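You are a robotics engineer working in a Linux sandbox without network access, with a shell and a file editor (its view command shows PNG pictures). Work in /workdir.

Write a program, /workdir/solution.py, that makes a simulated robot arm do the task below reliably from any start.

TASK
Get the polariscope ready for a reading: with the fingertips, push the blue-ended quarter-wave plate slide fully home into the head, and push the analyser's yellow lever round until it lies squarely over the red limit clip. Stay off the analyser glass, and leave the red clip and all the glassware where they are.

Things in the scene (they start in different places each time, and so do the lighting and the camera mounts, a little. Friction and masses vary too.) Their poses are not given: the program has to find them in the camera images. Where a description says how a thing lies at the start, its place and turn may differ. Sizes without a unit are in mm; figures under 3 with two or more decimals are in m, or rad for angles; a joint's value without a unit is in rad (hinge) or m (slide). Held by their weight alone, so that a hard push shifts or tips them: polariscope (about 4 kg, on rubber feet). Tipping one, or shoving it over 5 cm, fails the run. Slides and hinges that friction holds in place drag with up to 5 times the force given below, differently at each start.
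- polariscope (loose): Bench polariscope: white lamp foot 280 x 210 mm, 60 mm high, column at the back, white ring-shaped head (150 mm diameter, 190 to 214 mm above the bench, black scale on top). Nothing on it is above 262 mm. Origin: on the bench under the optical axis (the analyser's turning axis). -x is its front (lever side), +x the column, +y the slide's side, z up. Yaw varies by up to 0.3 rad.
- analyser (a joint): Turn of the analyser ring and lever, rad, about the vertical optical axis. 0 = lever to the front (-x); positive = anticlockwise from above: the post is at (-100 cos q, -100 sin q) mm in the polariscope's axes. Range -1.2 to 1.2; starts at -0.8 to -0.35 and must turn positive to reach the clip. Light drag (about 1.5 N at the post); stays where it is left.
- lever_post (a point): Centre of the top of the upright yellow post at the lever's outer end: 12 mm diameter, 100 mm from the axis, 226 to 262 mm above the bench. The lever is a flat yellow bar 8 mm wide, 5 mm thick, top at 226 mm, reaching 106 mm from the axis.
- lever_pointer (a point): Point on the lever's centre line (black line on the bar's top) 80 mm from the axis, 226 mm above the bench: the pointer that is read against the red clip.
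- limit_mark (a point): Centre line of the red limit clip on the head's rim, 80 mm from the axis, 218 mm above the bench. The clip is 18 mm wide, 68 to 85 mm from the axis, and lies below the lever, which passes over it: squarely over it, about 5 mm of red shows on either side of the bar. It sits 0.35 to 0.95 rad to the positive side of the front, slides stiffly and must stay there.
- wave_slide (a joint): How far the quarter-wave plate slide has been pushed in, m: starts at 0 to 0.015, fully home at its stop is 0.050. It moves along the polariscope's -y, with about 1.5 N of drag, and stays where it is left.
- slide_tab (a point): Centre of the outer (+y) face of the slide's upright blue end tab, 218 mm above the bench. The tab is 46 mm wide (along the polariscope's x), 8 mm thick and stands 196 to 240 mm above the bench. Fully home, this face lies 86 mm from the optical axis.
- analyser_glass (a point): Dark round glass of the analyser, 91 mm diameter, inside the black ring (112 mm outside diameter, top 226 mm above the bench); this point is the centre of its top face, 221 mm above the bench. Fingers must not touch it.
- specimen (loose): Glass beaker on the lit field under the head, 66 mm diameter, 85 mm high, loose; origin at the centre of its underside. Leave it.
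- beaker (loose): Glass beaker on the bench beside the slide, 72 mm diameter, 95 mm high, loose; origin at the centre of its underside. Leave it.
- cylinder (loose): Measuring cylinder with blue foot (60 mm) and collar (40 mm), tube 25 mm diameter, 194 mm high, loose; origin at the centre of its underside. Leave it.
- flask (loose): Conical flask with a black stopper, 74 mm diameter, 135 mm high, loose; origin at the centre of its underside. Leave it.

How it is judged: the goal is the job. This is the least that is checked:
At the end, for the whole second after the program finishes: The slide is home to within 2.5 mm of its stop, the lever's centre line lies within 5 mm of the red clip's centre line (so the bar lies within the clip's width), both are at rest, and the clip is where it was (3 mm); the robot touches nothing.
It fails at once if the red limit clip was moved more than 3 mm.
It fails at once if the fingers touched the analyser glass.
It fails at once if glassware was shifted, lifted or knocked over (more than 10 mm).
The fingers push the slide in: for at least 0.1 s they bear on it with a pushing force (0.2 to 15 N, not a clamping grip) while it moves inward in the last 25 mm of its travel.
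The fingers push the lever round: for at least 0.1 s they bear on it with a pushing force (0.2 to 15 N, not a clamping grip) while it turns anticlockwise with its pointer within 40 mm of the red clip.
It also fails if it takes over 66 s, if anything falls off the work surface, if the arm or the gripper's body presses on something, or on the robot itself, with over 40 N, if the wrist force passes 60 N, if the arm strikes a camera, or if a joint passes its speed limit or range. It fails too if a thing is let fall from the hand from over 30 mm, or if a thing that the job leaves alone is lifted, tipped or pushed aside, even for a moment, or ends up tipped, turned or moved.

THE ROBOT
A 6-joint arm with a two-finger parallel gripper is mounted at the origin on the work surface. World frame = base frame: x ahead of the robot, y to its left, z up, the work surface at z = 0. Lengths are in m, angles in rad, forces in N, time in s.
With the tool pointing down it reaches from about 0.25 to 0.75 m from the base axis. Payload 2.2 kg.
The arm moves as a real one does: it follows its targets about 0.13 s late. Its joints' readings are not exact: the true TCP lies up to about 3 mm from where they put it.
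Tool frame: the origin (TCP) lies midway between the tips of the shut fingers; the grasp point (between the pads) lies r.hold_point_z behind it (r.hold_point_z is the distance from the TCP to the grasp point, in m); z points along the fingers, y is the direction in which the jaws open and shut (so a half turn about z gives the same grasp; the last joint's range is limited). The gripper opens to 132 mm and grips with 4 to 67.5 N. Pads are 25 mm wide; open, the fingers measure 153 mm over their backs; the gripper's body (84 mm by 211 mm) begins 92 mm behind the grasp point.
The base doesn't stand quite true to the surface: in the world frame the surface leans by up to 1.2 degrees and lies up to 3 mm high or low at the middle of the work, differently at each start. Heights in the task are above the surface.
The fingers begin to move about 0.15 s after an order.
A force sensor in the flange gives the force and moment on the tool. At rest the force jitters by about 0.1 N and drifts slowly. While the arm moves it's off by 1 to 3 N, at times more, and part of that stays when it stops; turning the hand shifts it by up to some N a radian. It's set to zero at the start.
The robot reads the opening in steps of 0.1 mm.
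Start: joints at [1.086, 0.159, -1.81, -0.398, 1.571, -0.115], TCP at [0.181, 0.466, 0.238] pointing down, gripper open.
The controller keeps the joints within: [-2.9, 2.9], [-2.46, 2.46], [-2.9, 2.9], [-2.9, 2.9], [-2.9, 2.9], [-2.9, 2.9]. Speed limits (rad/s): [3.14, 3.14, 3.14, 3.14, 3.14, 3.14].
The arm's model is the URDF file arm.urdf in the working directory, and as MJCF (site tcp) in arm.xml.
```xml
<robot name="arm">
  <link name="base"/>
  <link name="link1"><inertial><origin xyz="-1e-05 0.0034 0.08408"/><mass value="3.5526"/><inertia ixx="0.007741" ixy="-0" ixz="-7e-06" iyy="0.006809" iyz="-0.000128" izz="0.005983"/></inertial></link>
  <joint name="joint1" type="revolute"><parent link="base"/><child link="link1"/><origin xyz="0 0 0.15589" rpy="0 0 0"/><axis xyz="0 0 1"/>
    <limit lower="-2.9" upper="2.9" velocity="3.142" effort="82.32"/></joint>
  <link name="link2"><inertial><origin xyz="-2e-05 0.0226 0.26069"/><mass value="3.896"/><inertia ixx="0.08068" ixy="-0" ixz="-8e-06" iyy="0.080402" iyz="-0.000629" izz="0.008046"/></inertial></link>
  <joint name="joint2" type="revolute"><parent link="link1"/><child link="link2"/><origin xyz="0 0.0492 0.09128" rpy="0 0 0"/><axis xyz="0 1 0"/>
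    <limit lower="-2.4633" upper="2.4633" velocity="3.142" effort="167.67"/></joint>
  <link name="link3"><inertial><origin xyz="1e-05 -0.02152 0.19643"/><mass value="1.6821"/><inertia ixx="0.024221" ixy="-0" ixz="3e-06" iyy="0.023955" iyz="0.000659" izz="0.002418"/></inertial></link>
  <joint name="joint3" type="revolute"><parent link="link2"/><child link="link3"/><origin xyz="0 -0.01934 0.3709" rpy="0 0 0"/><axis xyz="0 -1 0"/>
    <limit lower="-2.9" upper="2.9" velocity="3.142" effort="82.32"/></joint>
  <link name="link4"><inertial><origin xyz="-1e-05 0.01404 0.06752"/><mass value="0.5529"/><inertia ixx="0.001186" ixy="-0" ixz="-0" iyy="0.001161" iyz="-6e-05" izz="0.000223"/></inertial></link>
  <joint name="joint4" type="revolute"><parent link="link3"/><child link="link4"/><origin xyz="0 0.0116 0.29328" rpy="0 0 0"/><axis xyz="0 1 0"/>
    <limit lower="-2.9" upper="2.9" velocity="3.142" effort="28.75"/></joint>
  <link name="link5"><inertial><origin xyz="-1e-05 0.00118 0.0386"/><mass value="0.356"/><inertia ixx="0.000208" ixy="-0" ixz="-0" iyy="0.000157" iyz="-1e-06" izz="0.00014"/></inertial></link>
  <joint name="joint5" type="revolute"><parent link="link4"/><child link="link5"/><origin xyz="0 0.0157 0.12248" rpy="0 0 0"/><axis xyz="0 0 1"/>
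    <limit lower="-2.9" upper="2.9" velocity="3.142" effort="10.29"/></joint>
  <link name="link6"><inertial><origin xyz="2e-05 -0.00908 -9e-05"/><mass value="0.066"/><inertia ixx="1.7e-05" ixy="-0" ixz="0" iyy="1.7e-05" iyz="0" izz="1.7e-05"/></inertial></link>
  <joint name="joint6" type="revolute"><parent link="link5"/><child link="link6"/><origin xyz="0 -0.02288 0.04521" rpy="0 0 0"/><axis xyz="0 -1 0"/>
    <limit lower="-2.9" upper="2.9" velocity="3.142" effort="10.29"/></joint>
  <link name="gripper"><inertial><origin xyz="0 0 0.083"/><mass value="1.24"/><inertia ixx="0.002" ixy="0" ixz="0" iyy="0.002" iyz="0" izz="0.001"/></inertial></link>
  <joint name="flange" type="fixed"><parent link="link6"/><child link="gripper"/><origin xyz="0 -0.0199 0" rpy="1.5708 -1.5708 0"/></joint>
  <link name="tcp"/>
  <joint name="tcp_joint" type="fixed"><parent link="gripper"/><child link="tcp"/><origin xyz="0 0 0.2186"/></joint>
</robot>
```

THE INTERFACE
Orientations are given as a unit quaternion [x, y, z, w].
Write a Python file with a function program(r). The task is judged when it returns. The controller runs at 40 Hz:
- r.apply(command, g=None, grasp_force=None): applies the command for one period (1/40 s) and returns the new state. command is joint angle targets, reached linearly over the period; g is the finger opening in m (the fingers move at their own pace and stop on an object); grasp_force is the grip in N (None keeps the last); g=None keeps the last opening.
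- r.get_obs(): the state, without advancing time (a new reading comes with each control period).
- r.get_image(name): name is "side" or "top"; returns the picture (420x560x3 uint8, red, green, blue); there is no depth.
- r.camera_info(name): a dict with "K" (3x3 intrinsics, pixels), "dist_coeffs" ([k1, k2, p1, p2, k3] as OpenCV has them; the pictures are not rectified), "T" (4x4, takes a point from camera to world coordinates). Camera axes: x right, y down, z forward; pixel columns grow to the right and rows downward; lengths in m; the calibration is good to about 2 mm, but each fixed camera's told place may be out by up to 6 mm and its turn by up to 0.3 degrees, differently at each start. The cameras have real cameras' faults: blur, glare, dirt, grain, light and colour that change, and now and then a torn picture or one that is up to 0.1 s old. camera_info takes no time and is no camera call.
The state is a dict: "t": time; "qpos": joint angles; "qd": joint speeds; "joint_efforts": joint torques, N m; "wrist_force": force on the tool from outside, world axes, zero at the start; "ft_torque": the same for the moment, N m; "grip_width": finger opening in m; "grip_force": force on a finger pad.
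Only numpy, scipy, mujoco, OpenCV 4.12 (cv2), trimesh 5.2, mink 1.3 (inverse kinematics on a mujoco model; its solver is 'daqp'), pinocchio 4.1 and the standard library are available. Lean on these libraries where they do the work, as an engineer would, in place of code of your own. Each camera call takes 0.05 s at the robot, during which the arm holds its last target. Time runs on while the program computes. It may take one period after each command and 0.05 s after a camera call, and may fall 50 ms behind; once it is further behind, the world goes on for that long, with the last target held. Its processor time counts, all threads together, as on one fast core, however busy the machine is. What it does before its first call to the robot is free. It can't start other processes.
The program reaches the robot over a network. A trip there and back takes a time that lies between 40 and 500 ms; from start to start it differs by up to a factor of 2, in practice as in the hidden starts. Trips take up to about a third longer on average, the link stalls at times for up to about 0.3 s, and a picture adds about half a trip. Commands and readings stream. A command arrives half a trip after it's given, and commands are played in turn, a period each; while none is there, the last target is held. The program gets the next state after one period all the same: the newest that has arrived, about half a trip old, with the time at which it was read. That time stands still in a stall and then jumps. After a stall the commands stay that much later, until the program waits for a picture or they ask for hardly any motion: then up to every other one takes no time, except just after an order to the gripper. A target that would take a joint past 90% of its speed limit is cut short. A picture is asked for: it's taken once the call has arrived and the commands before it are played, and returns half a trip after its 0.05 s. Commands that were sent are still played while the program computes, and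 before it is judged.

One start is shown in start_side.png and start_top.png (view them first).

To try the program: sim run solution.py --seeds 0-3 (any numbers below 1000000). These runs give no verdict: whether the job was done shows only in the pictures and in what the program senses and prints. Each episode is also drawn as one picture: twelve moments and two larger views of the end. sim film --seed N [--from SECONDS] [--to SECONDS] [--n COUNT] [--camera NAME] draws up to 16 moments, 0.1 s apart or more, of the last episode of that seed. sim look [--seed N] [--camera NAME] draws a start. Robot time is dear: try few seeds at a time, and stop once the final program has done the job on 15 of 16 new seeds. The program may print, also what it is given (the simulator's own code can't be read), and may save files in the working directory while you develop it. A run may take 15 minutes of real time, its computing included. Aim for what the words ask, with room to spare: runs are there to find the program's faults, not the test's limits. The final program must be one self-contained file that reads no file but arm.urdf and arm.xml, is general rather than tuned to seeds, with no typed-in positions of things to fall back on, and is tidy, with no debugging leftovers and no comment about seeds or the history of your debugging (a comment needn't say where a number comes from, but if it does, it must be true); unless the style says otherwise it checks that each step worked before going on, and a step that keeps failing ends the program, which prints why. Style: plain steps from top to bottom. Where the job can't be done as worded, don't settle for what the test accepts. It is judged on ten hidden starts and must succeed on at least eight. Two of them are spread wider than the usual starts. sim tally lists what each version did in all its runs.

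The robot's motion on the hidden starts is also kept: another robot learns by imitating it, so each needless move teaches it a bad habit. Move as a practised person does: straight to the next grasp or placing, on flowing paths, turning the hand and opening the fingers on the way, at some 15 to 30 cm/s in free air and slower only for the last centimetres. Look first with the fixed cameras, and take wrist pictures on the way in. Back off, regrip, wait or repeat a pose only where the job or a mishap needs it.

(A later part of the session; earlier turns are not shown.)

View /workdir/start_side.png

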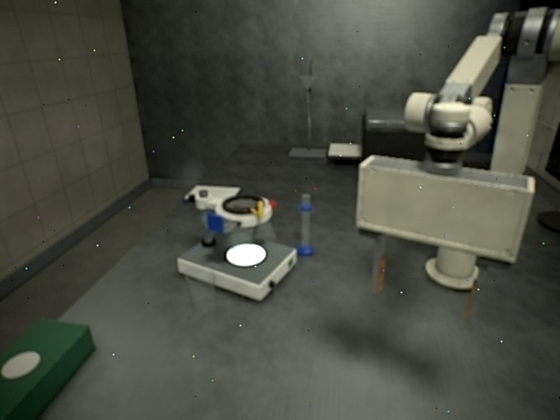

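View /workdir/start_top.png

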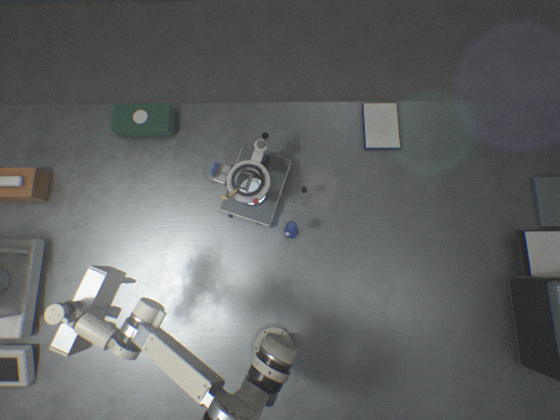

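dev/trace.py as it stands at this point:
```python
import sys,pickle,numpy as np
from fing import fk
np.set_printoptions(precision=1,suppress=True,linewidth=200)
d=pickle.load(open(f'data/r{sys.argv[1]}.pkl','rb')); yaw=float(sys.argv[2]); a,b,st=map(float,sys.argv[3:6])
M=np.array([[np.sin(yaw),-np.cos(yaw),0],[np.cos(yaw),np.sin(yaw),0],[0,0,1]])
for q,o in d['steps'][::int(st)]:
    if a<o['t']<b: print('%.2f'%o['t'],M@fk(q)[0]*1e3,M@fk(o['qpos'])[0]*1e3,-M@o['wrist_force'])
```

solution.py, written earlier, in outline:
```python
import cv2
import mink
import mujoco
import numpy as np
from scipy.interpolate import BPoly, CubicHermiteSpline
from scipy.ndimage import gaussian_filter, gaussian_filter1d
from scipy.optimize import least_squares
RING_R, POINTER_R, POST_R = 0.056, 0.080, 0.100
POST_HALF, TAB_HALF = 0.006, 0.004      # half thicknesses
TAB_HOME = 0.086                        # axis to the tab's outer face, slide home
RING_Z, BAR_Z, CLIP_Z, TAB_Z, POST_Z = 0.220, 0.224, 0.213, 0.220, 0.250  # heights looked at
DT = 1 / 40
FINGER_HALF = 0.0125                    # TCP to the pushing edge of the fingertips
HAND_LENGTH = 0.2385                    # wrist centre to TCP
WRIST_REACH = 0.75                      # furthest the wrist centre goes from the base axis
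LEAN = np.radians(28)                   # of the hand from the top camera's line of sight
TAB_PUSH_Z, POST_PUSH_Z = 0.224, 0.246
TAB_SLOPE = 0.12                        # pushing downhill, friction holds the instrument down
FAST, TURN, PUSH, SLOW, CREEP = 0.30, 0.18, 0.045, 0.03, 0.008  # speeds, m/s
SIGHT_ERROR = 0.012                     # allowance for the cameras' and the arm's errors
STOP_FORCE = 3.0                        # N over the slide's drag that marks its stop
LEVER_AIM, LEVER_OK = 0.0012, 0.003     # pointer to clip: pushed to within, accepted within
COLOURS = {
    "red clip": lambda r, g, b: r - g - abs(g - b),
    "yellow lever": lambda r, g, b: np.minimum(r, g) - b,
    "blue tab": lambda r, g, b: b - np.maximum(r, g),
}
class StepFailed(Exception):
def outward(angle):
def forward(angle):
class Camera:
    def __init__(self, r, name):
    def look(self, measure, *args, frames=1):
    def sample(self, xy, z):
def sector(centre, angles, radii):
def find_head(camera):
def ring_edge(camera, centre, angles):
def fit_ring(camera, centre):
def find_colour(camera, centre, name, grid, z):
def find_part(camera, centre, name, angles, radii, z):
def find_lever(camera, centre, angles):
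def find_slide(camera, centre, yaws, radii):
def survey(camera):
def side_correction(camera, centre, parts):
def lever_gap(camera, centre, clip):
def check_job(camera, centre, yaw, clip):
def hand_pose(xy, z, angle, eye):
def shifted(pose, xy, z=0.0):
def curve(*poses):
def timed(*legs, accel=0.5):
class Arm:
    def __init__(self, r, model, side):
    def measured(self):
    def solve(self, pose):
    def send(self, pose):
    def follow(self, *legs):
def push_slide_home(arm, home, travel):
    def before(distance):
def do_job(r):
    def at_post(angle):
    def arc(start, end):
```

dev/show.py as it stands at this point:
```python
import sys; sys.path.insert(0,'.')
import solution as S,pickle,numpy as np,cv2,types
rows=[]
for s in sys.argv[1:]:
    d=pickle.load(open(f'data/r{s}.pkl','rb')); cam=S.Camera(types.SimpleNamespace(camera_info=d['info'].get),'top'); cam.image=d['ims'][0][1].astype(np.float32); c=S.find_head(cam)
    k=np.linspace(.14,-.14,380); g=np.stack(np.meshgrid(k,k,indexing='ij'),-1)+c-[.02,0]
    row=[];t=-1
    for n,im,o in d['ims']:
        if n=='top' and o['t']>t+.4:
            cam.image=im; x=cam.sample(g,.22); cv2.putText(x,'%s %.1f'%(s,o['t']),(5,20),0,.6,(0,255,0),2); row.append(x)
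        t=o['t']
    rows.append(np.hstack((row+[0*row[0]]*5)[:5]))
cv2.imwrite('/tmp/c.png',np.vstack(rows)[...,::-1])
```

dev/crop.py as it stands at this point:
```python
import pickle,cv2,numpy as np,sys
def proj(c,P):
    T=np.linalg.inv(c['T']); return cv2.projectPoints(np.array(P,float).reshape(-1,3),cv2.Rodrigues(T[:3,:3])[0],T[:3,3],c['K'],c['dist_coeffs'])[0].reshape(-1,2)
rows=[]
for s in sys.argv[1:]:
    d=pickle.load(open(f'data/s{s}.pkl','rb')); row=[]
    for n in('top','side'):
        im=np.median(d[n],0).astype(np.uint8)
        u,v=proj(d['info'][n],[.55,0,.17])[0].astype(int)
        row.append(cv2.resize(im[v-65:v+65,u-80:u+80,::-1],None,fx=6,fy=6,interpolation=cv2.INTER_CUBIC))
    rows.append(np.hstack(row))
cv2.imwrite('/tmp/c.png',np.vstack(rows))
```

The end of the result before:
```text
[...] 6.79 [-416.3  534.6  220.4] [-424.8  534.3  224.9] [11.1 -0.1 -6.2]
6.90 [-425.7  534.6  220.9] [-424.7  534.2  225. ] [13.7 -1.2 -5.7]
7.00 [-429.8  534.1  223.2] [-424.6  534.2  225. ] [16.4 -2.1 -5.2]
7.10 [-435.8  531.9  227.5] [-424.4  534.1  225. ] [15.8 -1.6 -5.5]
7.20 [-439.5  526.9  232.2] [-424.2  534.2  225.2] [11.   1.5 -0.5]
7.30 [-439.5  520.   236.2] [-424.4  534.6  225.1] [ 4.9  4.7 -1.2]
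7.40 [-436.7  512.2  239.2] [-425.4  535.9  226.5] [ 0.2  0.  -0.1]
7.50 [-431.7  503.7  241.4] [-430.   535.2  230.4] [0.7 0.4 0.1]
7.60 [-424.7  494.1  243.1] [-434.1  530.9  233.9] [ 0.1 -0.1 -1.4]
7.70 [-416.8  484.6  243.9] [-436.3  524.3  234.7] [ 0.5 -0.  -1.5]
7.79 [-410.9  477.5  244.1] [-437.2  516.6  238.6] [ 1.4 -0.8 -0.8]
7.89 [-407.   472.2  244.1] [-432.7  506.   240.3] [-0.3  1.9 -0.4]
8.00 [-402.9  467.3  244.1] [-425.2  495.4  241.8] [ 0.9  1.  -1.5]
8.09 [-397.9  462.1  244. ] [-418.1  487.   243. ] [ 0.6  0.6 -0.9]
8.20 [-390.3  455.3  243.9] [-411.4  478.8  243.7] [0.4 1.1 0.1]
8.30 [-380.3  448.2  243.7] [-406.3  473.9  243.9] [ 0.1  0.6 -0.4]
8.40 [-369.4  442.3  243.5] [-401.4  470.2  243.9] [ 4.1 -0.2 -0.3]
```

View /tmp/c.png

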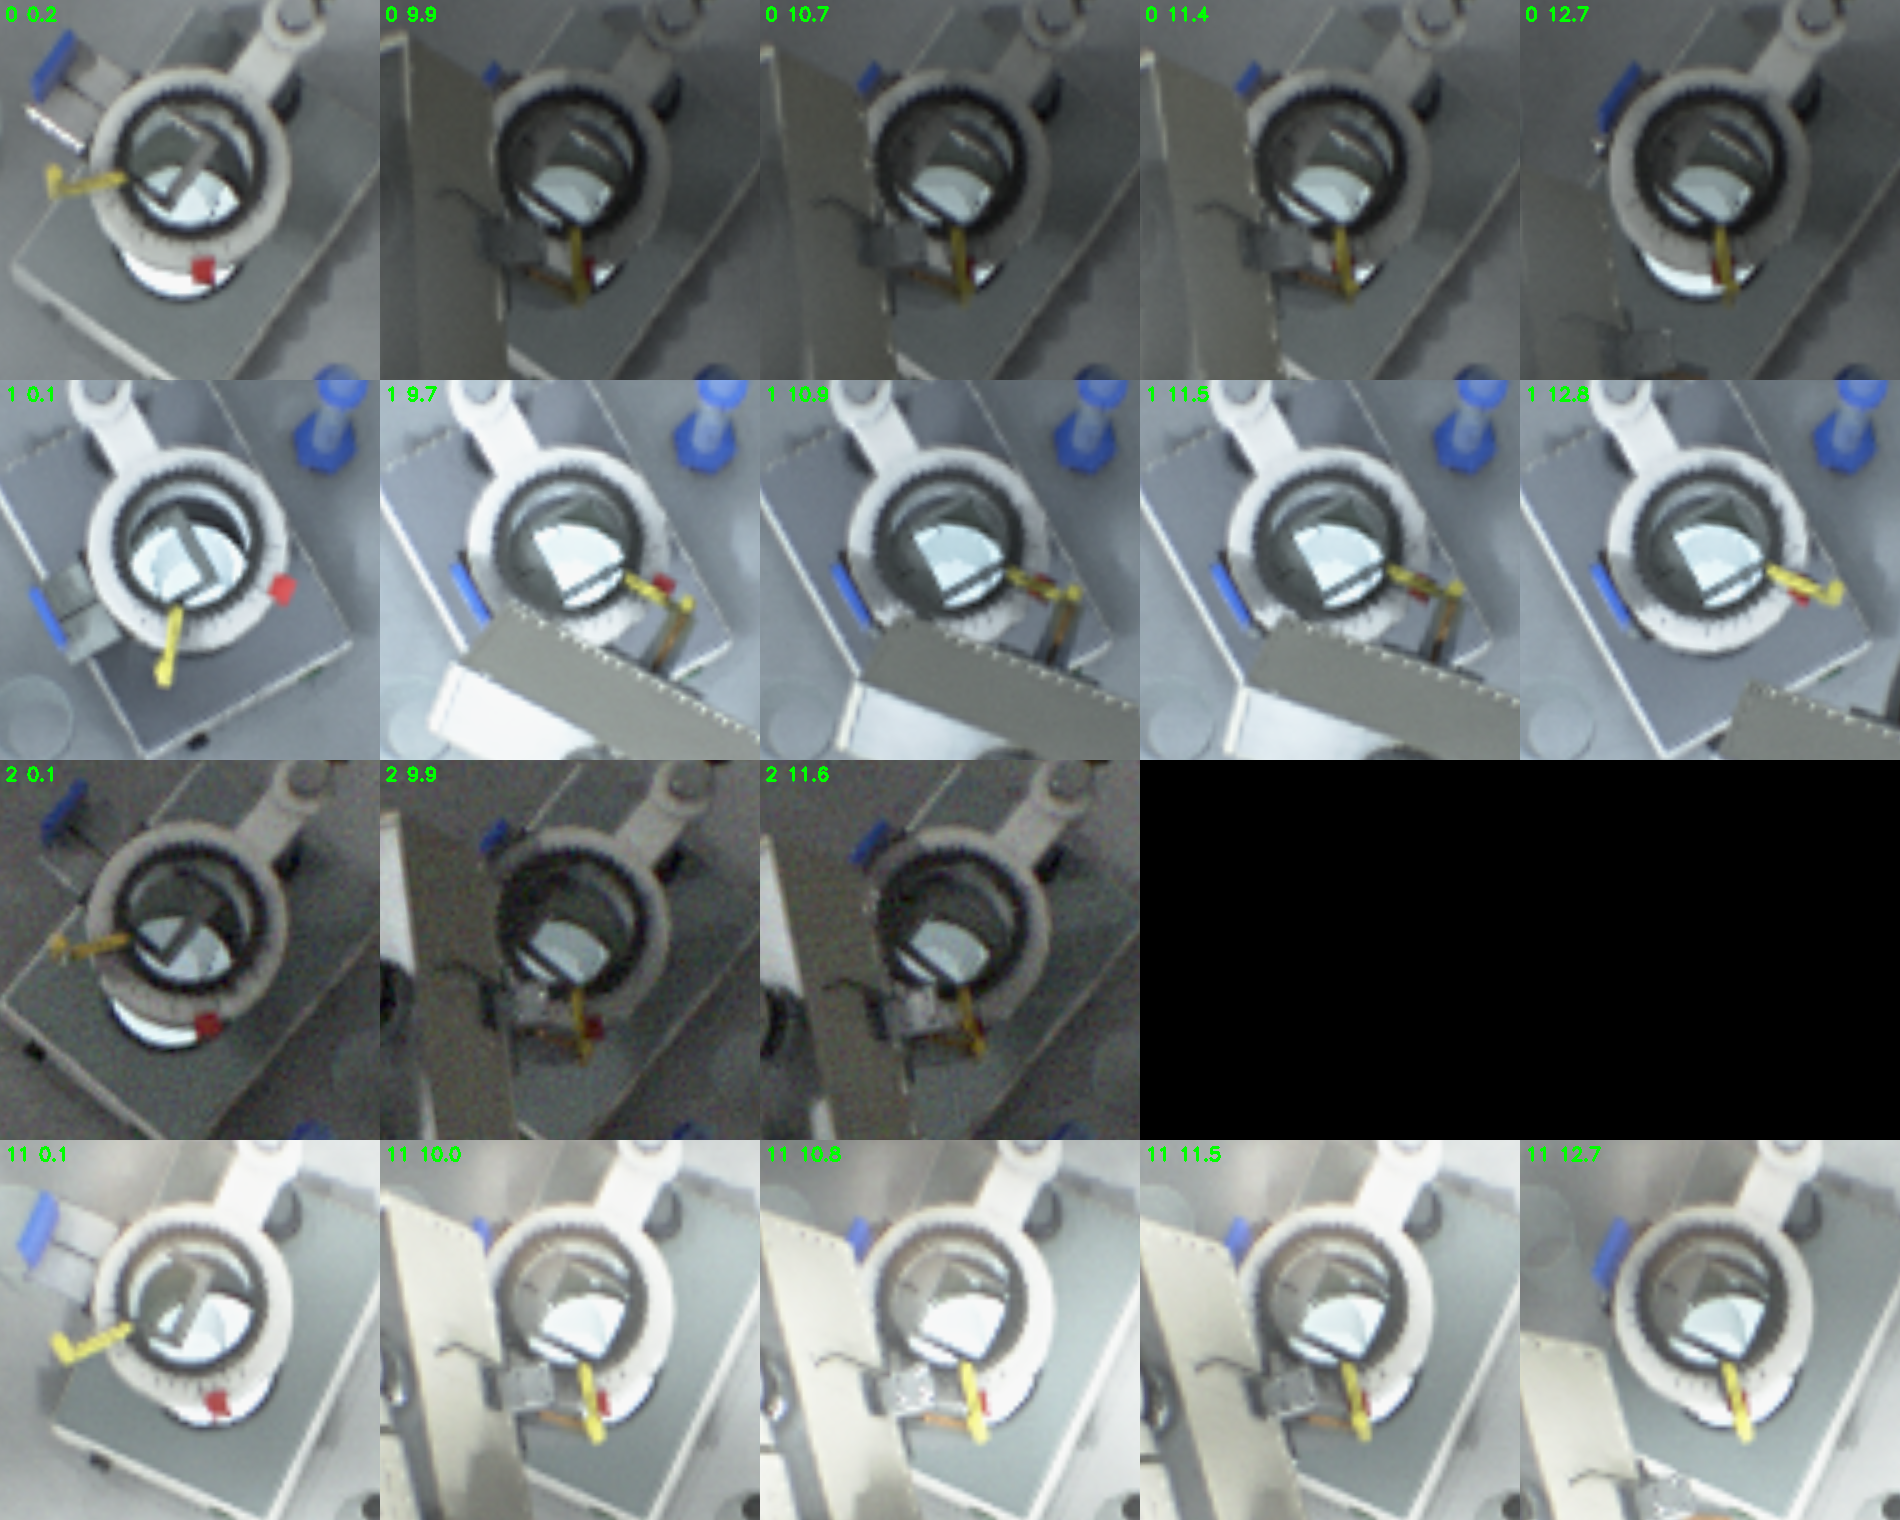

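```bash
cd /workdir; cat > dev/an.py <<'E'
import sys; sys.path.insert(0,'.')
import solution as S,pickle,numpy as np,cv2,types,mujoco
m=mujoco.MjModel.from_xml_path('arm.xml')
for s in sys.argv[1:]:
    d=pickle.load(open(f'data/r{s}.pkl','rb')); r=types.SimpleNamespace(camera_info=d['info'].get,get_obs=lambda:d['ims'][0][2]); cam=S.Camera(r,'top')
    cam.image=np.median([i[1] for i in d['ims'][:3]],0).astype(np.float32); c,yaw,tab,lev,clip=S.survey(cam)
    arm=S.Arm(r,m,1 if (lev+clip)/2<np.arctan2(c[1],c[0]) else -1)
    for n,im,o in d['ims'][4:]:
        if n!='top':continue
        cam.image=im.astype(np.float32); arm.obs=o
        gap=(clip-S.find_lever(cam,c,(clip-.5,clip+.3)))*80; h=((c-arm.measured()[:2])@S.forward(clip)-.006)*800
        print(s,'%.1f gap %.1f hand %.1f diff %.1f'%(o['t'],gap,h,gap-h),[round(np.median(S.ring_edge(cam,c,clip+np.linspace(a,a+1,20)))*1e3,1) for a in(.15,1.2,2.2)])
E
python3 dev/an.py 0 1 2 11 | sed 's/np.float64//g'; python3 - <<'E'
import pickle,numpy as np,cv2
for s in range(16):
    d=pickle.load(open(f'data/s{s}.pkl','rb'))
    for n in('top','side'):
        g=[cv2.GaussianBlur(i.mean(2),(0,0),1.5) for i in d[n]]; g=[x/x.mean() for x in g]; m=np.median(g,0)
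        for k,x in enumerate(g):
            bad=abs(x-m)>.15
            if bad.sum()>30:
                rows=np.where(bad.any(1))[0]; print(s,n,k,bad.sum(),rows.min(),rows.max(),cv2.phaseCorrelate(m[rows.min():rows.max()+2],x[rows.min():rows.max()+2]))
d=pickle.load(open('data/r1.pkl','rb'));e=pickle.load(open('data/r0.pkl','rb'))
E
sim film --seed 1 --from 6.4 --to 9.4 --n 4 --camera side
```

```text
0 9.9 gap 4.9 hand 4.7 diff 0.2 [(56.4), (56.4), (57.0)]
0 10.7 gap 2.2 hand 2.2 diff 0.0 [(57.3), (56.8), (57.5)]
0 11.4 gap -0.2 hand -1.0 diff 0.8 [(56.3), (56.5), (57.0)]
0 12.7 gap -0.6 hand 14.1 diff -14.7 [(56.4), (56.5), (57.8)]
0 12.9 gap -0.6 hand 14.1 diff -14.7 [(56.5), (56.5), (57.8)]
1 9.7 gap 9.1 hand 2.1 diff 6.9 [(56.3), (56.8), (55.5)]
1 10.9 gap 2.4 hand -5.2 diff 7.7 [(56.5), (56.5), (56.0)]
1 11.5 gap -0.3 hand -7.7 diff 7.4 [(56.4), (57.0), (56.0)]
1 12.8 gap -0.0 hand 5.6 diff -5.6 [(56.8), (57.1), (56.0)]
1 13.0 gap -0.1 hand 5.6 diff -5.7 [(56.6), (57.0), (56.0)]
2 9.9 gap 7.5 hand 5.8 diff 1.8 [(60.0), (57.1), (54.3)]
2 10.1 gap 7.3 hand 5.8 diff 1.6 [(59.6), (57.0), (54.0)]
2 10.3 gap 7.6 hand 5.7 diff 1.9 [(59.8), (56.9), (54.1)]
2 10.5 gap 7.7 hand 5.7 diff 2.0 [(60.0), (57.3), (54.1)]
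2 11.6 gap 0.4 hand -1.3 diff 1.7 [(60.0), (58.0), (54.3)]
2 11.8 gap 0.5 hand -1.3 diff 1.8 [(59.8), (58.1), (54.3)]
2 12.0 gap -0.1 hand -1.3 diff 1.2 [(60.3), (57.9), (54.0)]
2 12.2 gap -0.1 hand -1.3 diff 1.2 [(59.8), (57.4), (53.8)]
2 12.4 gap 0.1 hand -1.3 diff 1.4 [(60.5), (57.3), (53.9)]
2 12.6 gap 0.1 hand -1.3 diff 1.5 [(60.3), (56.6), (54.1)]
2 12.8 gap 0.2 hand -1.3 diff 1.5 [(59.8), (57.8), (54.1)]
2 13.0 gap -0.0 hand -1.3 diff 1.3 [(60.3), (57.3), (54.3)]
2 13.2 gap -0.4 hand -1.3 diff 0.9 [(60.1), (57.5), (53.9)]
2 13.4 gap 0.4 hand -1.3 diff 1.7 [(60.0), (57.6), (54.5)]
2 13.6 gap -0.1 hand -1.3 diff 1.2 [(60.1), (57.3), (54.1)]
2 13.8 gap 0.2 hand -1.3 diff 1.5 [(59.8), (57.0), (54.0)]
11 10.0 gap 4.7 hand 3.0 diff 1.7 [(57.9), (56.3), (57.0)]
11 10.8 gap 2.8 hand 0.5 diff 2.4 [(57.5), (56.6), (57.5)]
11 11.5 gap 0.5 hand -1.7 diff 2.2 [(58.0), (56.8), (57.3)]
11 12.7 gap -0.1 hand 12.4 diff -12.5 [(58.0), (57.0), (57.6)]
11 12.9 gap 0.1 hand 12.8 diff -12.7 [(57.5), (56.5), (57.3)]
0 top 0 5397 267 411 ((-0.00029879225775175655, 0.0026606471600558734), 0.9776852745479305)
0 top 1 2897 272 409 ((-0.001794427877086946, -0.003874601108222464), 0.9812725566733683)
0 top 2 12178 187 417 ((-0.004405277704961463, -0.00602063426029531), 0.9157709364846276)
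0 top 3 2897 272 409 ((0.002288232021044223, 0.0026191978734999566), 0.9859044491102064)
1 top 1 3296 340 419 ((0.02334562062048917, 0.0027927435807910683), 0.9833160912160869)
1 side 0 97 124 209 ((-0.004560424239969052, 0.07545818270493498), 0.9720753065662695)
2 top 3 5180 159 236 ((0.007728080298534223, 0.004831450913243884), 0.9867445800254078)
3 side 0 171 113 233 ((-0.00018932182035769074, 0.5684451259211443), 0.9765477937716516)
4 side 0 507 111 381 ((-0.0008752621233725222, 0.0830060239204613), 0.9168007906370181)
6 top 0 3340 181 419 ((0.014878135543995086, -0.019334537998531687), 0.9883709381602641)
7 top 0 1334 107 148 ((0.00595150150684276, 0.4798187689966973), 0.9965106614532985)
7 top 1 5166 104 204 ((-0.00312981979561755, 0.008968415001511687), 0.9705948131812925)
8 top 0 15593 9 412 ((0.026404522769553296, 0.47438747456953934), 0.9759969931646785)
8 top 1 3024 331 386 ((-0.0048484018385579475, -0.006047717576517897), 0.9925659221861778)
8 side 0 168 120 218 ((-0.00996378028514755, 0.09338553379114245), 0.9615575466896117)
10 side 0 1415 56 273 ((-0.003939356360888269, 0.5641927831057245), 0.9826308342943222)
10 side 1 66882 17 408 ((0.001832253373720505, -0.003925824539464884), 1.0015429670897358)
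10 side 2 361 95 253 ((-0.003974806114342755, -0.029165670244324815), 1.0068822572951592)
11 top 2 103995 3 413 ((0.0014487359123904753, 0.006969810425260903), 0.935828315398697)
11 side 0 153109 6 412 ((-0.0020236296667235365, 0.031215819379326604), 0.9002262930306131)
12 side 0 45297 0 419 ((-0.006952347988715246, -0.010789864914755753), 0.981138521112294)
13 top 1 2181 218 269 ((-0.03166905528996722, -0.016069377000633267), 0.9461762219289372)
13 top 2 3751 212 277 ((-0.02813331925347029, 0.007643377525212713), 0.9596452133840093)
13 side 0 569 164 254 ((0.00806175629855943, 0.07540426740206385), 0.9741258800464204)
14 top 0 794 115 333 ((-0.002788408438107126, 0.5089031148460919), 0.9929892110932399)
14 top 1 81538 36 419 ((-0.0014692569177441328, 0.0029023304938675665), 0.9680996146521836)
14 top 2 5821 124 407 ((-0.003573225989612183, 0.03086011618333373), 0.9960995461406902)
15 top 0 588 169 207 ((0.011071682583235543, 0.005856693804950908), 0.9969966376073357)
picture: /workdir/pics/part_0_1.png
```

```bash
cd /workdir; python3 - <<'E'
import pickle,numpy as np,cv2
a=cv2.imread('pics/part_0_1.png');print(a.shape); a=cv2.resize(a,None,fx=1680/a.shape[1],fy=1680/a.shape[1],interpolation=cv2.INTER_CUBIC)
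row=[]
for s,n,k in((2,'top',3),(14,'top',0),(10,'side',0)):
    d=pickle.load(open(f'data/s{s}.pkl','rb')); row.append(np.clip(128+3*(d[n][k]-np.median(d[n],0)),0,255).astype(np.uint8))
cv2.imwrite('/tmp/c.png',np.vstack([a,np.hstack(row)]))
E
```

View /tmp/c.png

```text
(900, 1200, 3)
```

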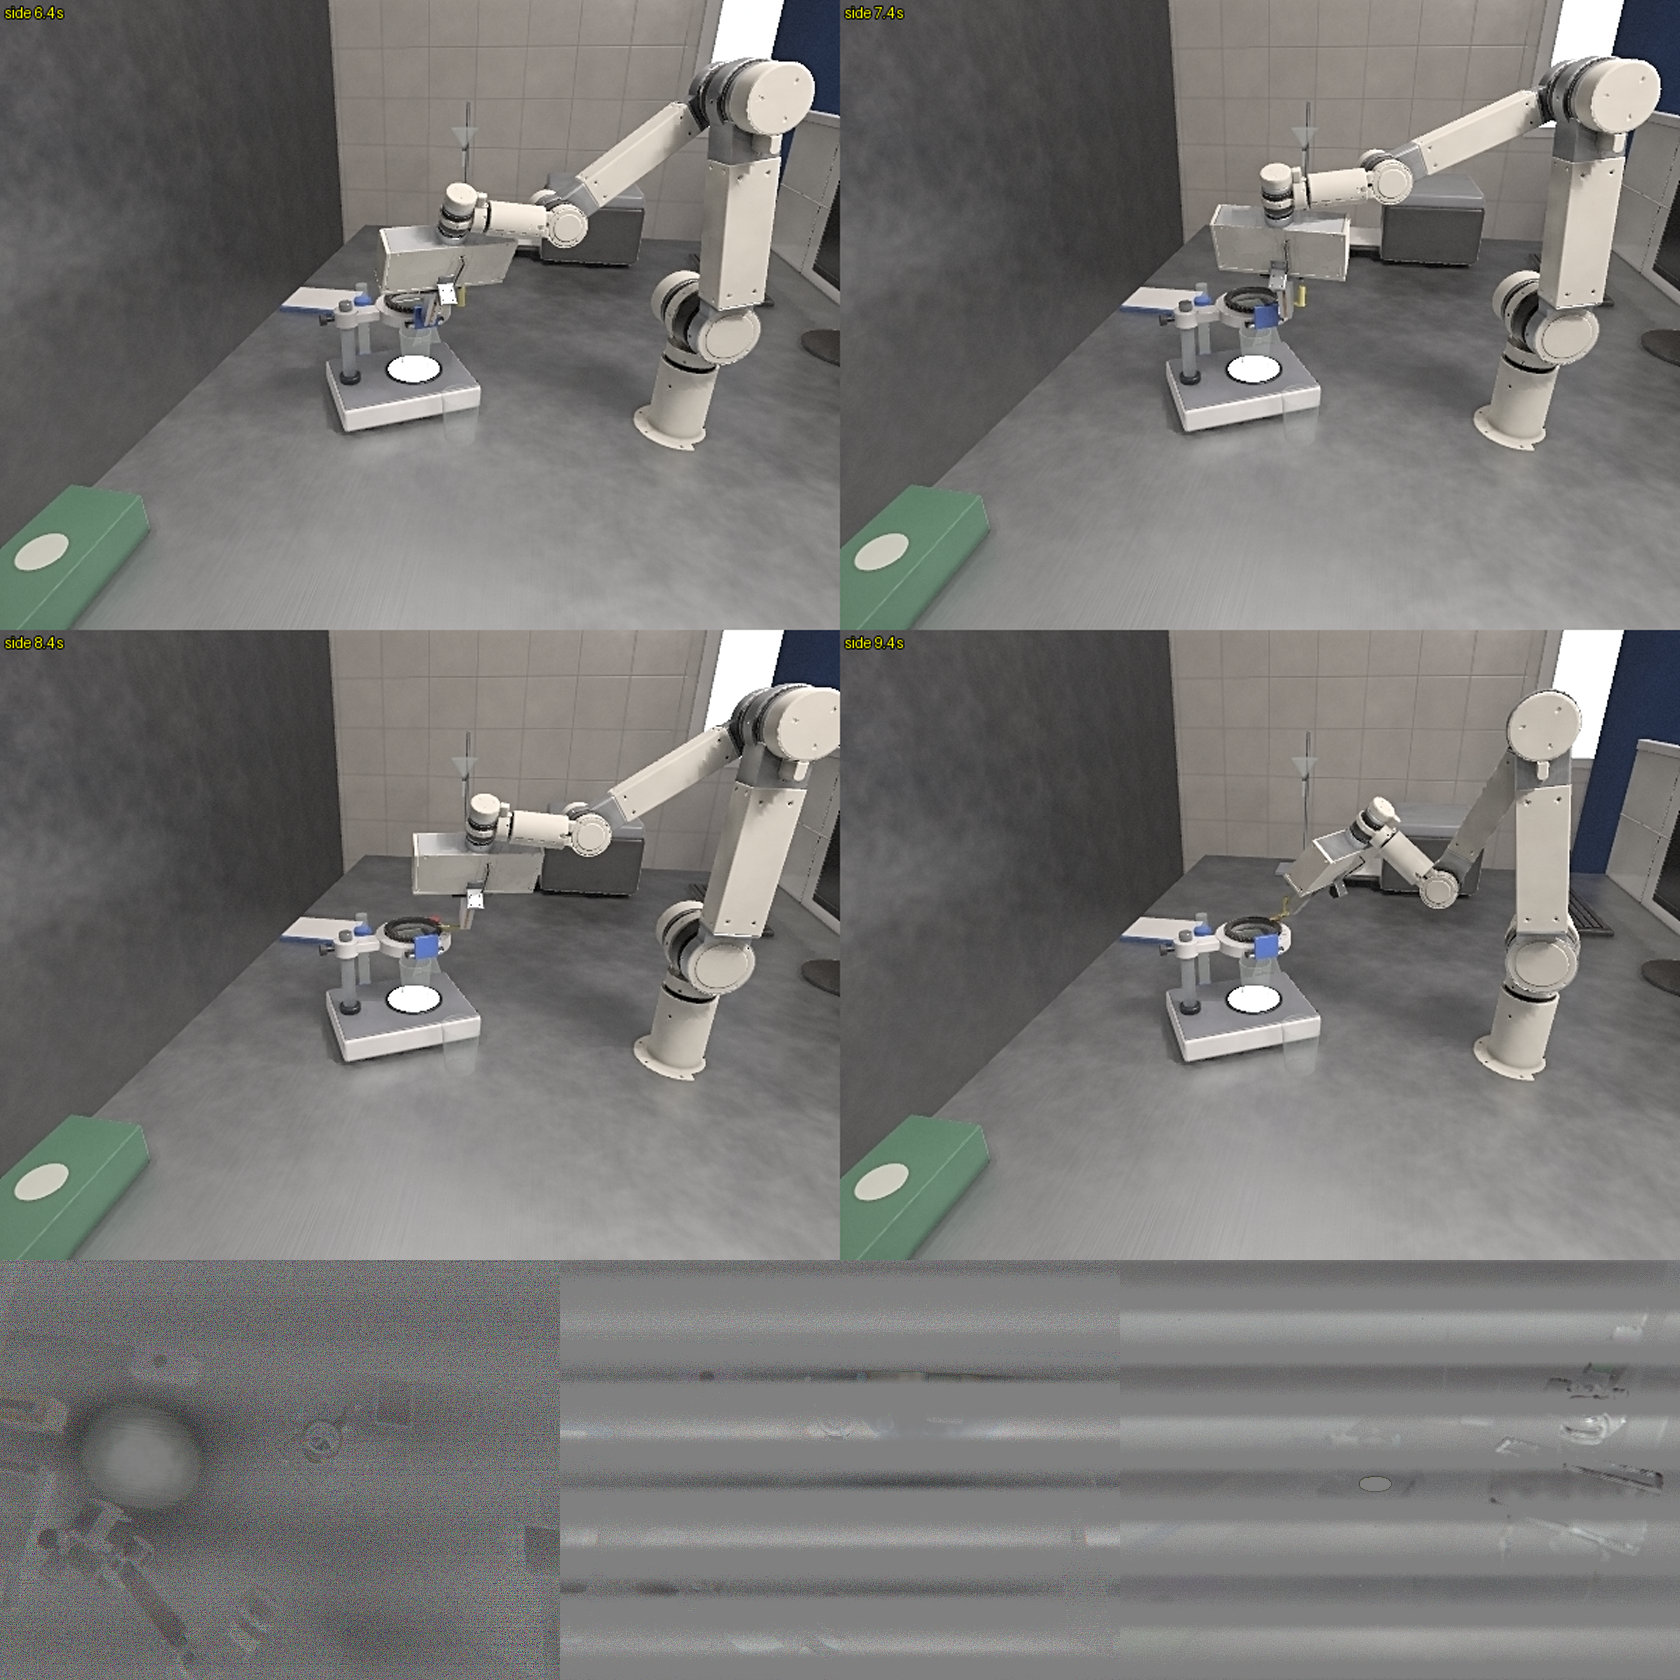

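```bash
cd /workdir; python3 dev/trace.py 2 -.723 3.3 10 4; python3 - <<'E'
import pickle,numpy as np,cv2
d=pickle.load(open('data/r2.pkl','rb')); t=[i[1] for i in d['ims'] if i[0]=='top']; s=[i[1] for i in d['ims'] if i[0]=='side']
def ov(a,b):
    a=np.mean(a,0).mean(2);b=np.mean(b,0).mean(2); f=lambda x:np.clip(128+200*np.log((x+5)/(cv2.GaussianBlur(x,(0,0),6)+5)),0,255)
    return cv2.resize(np.dstack([f(b),f(b),f(a)]).astype(np.uint8)[60:330,90:430],None,fx=2.8,fy=2.8,interpolation=cv2.INTER_CUBIC)
cv2.imwrite('/tmp/c.png',np.hstack([ov(t[:3],t[-4:]),ov(s[:1],s[-1:])]))
E
```

View /tmp/c.png

```text
3.33 [-484.3  486.6  238.6] [-489.9  415.   247.7] [-0.7 -1.4  0.1]
3.42 [-478.9  512.7  235.7] [-488.2  442.5  245.7] [-1.3 -0.2 -0.2]
3.52 [-471.9  533.1  233. ] [-485.2  472.3  243.1] [ 0.4 -0.9 -0.8]
3.63 [-463.3  547.   230.5] [-480.2  502.2  239.7] [-0.4 -0.6 -0.1]
3.72 [-454.1  553.6  228.6] [-474.8  521.4  236.8] [-1.4 -1.   0.1]
3.83 [-447.4  554.9  227.6] [-464.9  538.6  232.5] [-0.3 -0.3  0.3]
3.93 [-442.8  555.   227. ] [-456.1  550.3  231.4] [-0.3 -0.6 -1.1]
4.03 [-438.3  555.   226.5] [-450.2  554.8  228.2] [-0.7 -1.7  0.6]
4.13 [-433.8  555.   225.9] [-444.   554.5  223.4] [-1.1 -0.3  0.5]
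4.23 [-429.4  555.   225.4] [-439.9  554.6  224.2] [-0.2  0.2 -0.5]
4.33 [-424.9  555.   224.8] [-436.1  554.7  225.2] [ 0.4 -1.4  0.4]
4.42 [-420.4  555.   224.2] [-431.7  554.7  225.3] [ 4.3 -0.4 -0.4]
4.52 [-415.9  555.   223.7] [-428.8  554.7  225.3] [ 4.6 -1.5 -0.8]
4.62 [-411.5  555.   223.1] [-424.5  554.8  225.2] [ 4.7 -2.7 -1.2]
4.73 [-407.1  555.   222.6] [-419.4  555.   225. ] [ 5.4 -2.4 -2.6]
4.83 [-404.8  555.   222.3] [-415.4  555.1  224.9] [ 5.2 -1.2 -2.5]
4.92 [-403.9  555.   222.2] [-411.   555.2  224.8] [ 3.8 -1.3 -3.9]
5.03 [-403.1  555.   222.1] [-407.   555.3  224.4] [ 4.3 -0.7 -3.6]
5.13 [-402.3  555.   222. ] [-405.1  555.1  223.6] [ 3.8 -1.2 -4.6]
5.23 [-401.5  555.   221.9] [-404.   555.1  222.8] [ 4.  -0.8 -5. ]
5.33 [-400.7  555.   221.8] [-403.1  555.   222.4] [ 4.2 -0.8 -5.2]
5.42 [-399.9  555.   221.7] [-402.2  555.   222.2] [ 4.1  0.2 -5.8]
5.53 [-399.1  555.   221.6] [-401.2  555.   222. ] [ 3.8  0.2 -4.9]
5.62 [-398.3  555.1  221.5] [-400.3  555.   221.8] [ 4.1 -0.6 -5.4]
5.72 [-397.5  555.1  221.4] [-399.5  555.   221.7] [ 4.3 -1.2 -5.6]
5.83 [-396.7  555.1  221.3] [-398.6  555.1  221.6] [ 4.  -0.8 -5.9]
5.92 [-395.9  555.1  221.3] [-397.9  555.1  221.5] [ 3.6 -0.1 -5.5]
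6.03 [-395.2  555.1  221.2] [-397.1  555.1  221.4] [ 4.7 -0.7 -5.4]
6.12 [-394.4  555.1  221.1] [-396.2  555.1  221.3] [ 4.7 -0.7 -5. ]
6.23 [-393.6  555.1  221. ] [-395.4  555.1  221.2] [ 4.7 -1.5 -5.2]
6.33 [-392.8  555.1  220.9] [-394.6  555.1  221.1] [ 4.5 -2.3 -4.3]
6.43 [-392.   555.1  220.8] [-393.8  555.1  221. ] [ 4.2 -1.4 -4.9]
6.53 [-391.2  555.1  220.7] [-393.2  555.1  221. ] [ 5.1 -0.9 -4.4]
6.63 [-390.4  555.1  220.6] [-393.1  555.1  221.1] [ 7.2 -1.3 -4. ]
6.72 [-393.5  555.   220.8] [-393.   555.   221.1] [ 9.5 -2.1 -3.4]
6.83 [-396.8  554.7  222.6] [-393.   555.   221.2] [10.7 -3.1 -3.3]
6.93 [-402.4  552.1  226.6] [-393.   555.1  221.3] [ 9.6 -2.  -0.7]
7.03 [-406.   545.5  231.4] [-392.9  554.7  222. ] [ 8.2 -4.3  7.5]
7.12 [-405.3  536.   235.6] [-393.6  554.3  224.4] [ 1.  -1.   1.4]
7.23 [-401.4  525.8  238.7] [-397.   550.9  228. ] [-1.1 -1.  -0.5]
7.33 [-395.4  515.2  241. ] [-399.4  543.6  231.3] [-0.2 -0.4  1.5]
7.42 [-387.3  504.3  242.6] [-399.   532.5  234.6] [-1.6 -1.   0.5]
7.53 [-378.1  494.3  243.6] [-394.1  519.2  237. ] [-1.  -1.3  0.1]
7.63 [-370.7  487.3  243.8] [-387.   508.4  239. ] [-1.1 -0.4  0.6]
7.72 [-366.1  482.6  243.7] [-378.8  498.9  240.4] [-2.3 -0.2  1.4]
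7.83 [-361.5  478.4  243.6] [-370.3  490.6  241.2] [-3.  -0.3 -0.8]
7.92 [-356.3  474.2  243.5] [-365.4  485.   241.5] [-1.  0. -0.]
8.03 [-348.6  469.1  243.2] [-358.4  480.9  241.4] [-0.3  0.2  0.5]
8.12 [-338.4  463.5  242.9] [-354.4  478.4  241.8] [ 6.  -1.6 -0.7]
8.22 [-327.3  459.   242.6] [-348.3  474.3  241.7] [ 5.4 -1.3  0.4]
8.33 [-315.9  456.   242.2] [-337.5  468.1  241.3] [ 6.2 -1.8  0.2]
8.43 [-304.4  454.3  241.8] [-327.7  463.7  241. ] [ 6.2 -3.4  1. ]
8.53 [-292.9  453.9  241.4] [-316.4  460.1  240.6] [ 5.8 -3.8  2.2]
8.63 [-281.6  454.8  240.9] [-303.9  457.9  240.2] [ 6.5 -6.3  3.7]
8.73 [-270.7  456.9  240.5] [-292.6  457.4  239.9] [ 8.5 -8.5  6.5]
8.82 [-260.2  460.1  240.1] [-282.5  457.9  239.5] [ 8.5 -7.5  4.9]
8.93 [-250.4  464.3  239.7] [-271.7  458.9  239. ] [ 9.4 -5.4  4.9]
9.03 [-242.8  468.5  239.4] [-261.4  461.2  238.6] [ 8.7 -5.1  4.8]
9.12 [-238.   471.5  239.2] [-252.1  464.4  238.1] [ 9.2 -5.7  3.9]
9.22 [-235.3  473.4  239.1] [-245.2  467.1  237.7] [10.4 -3.1  3.3]
9.33 [-233.2  475.   239. ] [-240.2  469.2  237.3] [ 9.1  0.1 -0.2]
9.43 [-231.7  476.1  239. ] [-236.8  471.   237.1] [ 8.3  1.9 -1.2]
9.53 [-231.5  476.3  238.9] [-234.3  472.7  236.9] [ 6.1  2.6 -0.6]
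9.62 [-231.5  476.3  238.9] [-232.8  473.8  236.8] [ 7.2  3.  -0.9]
```

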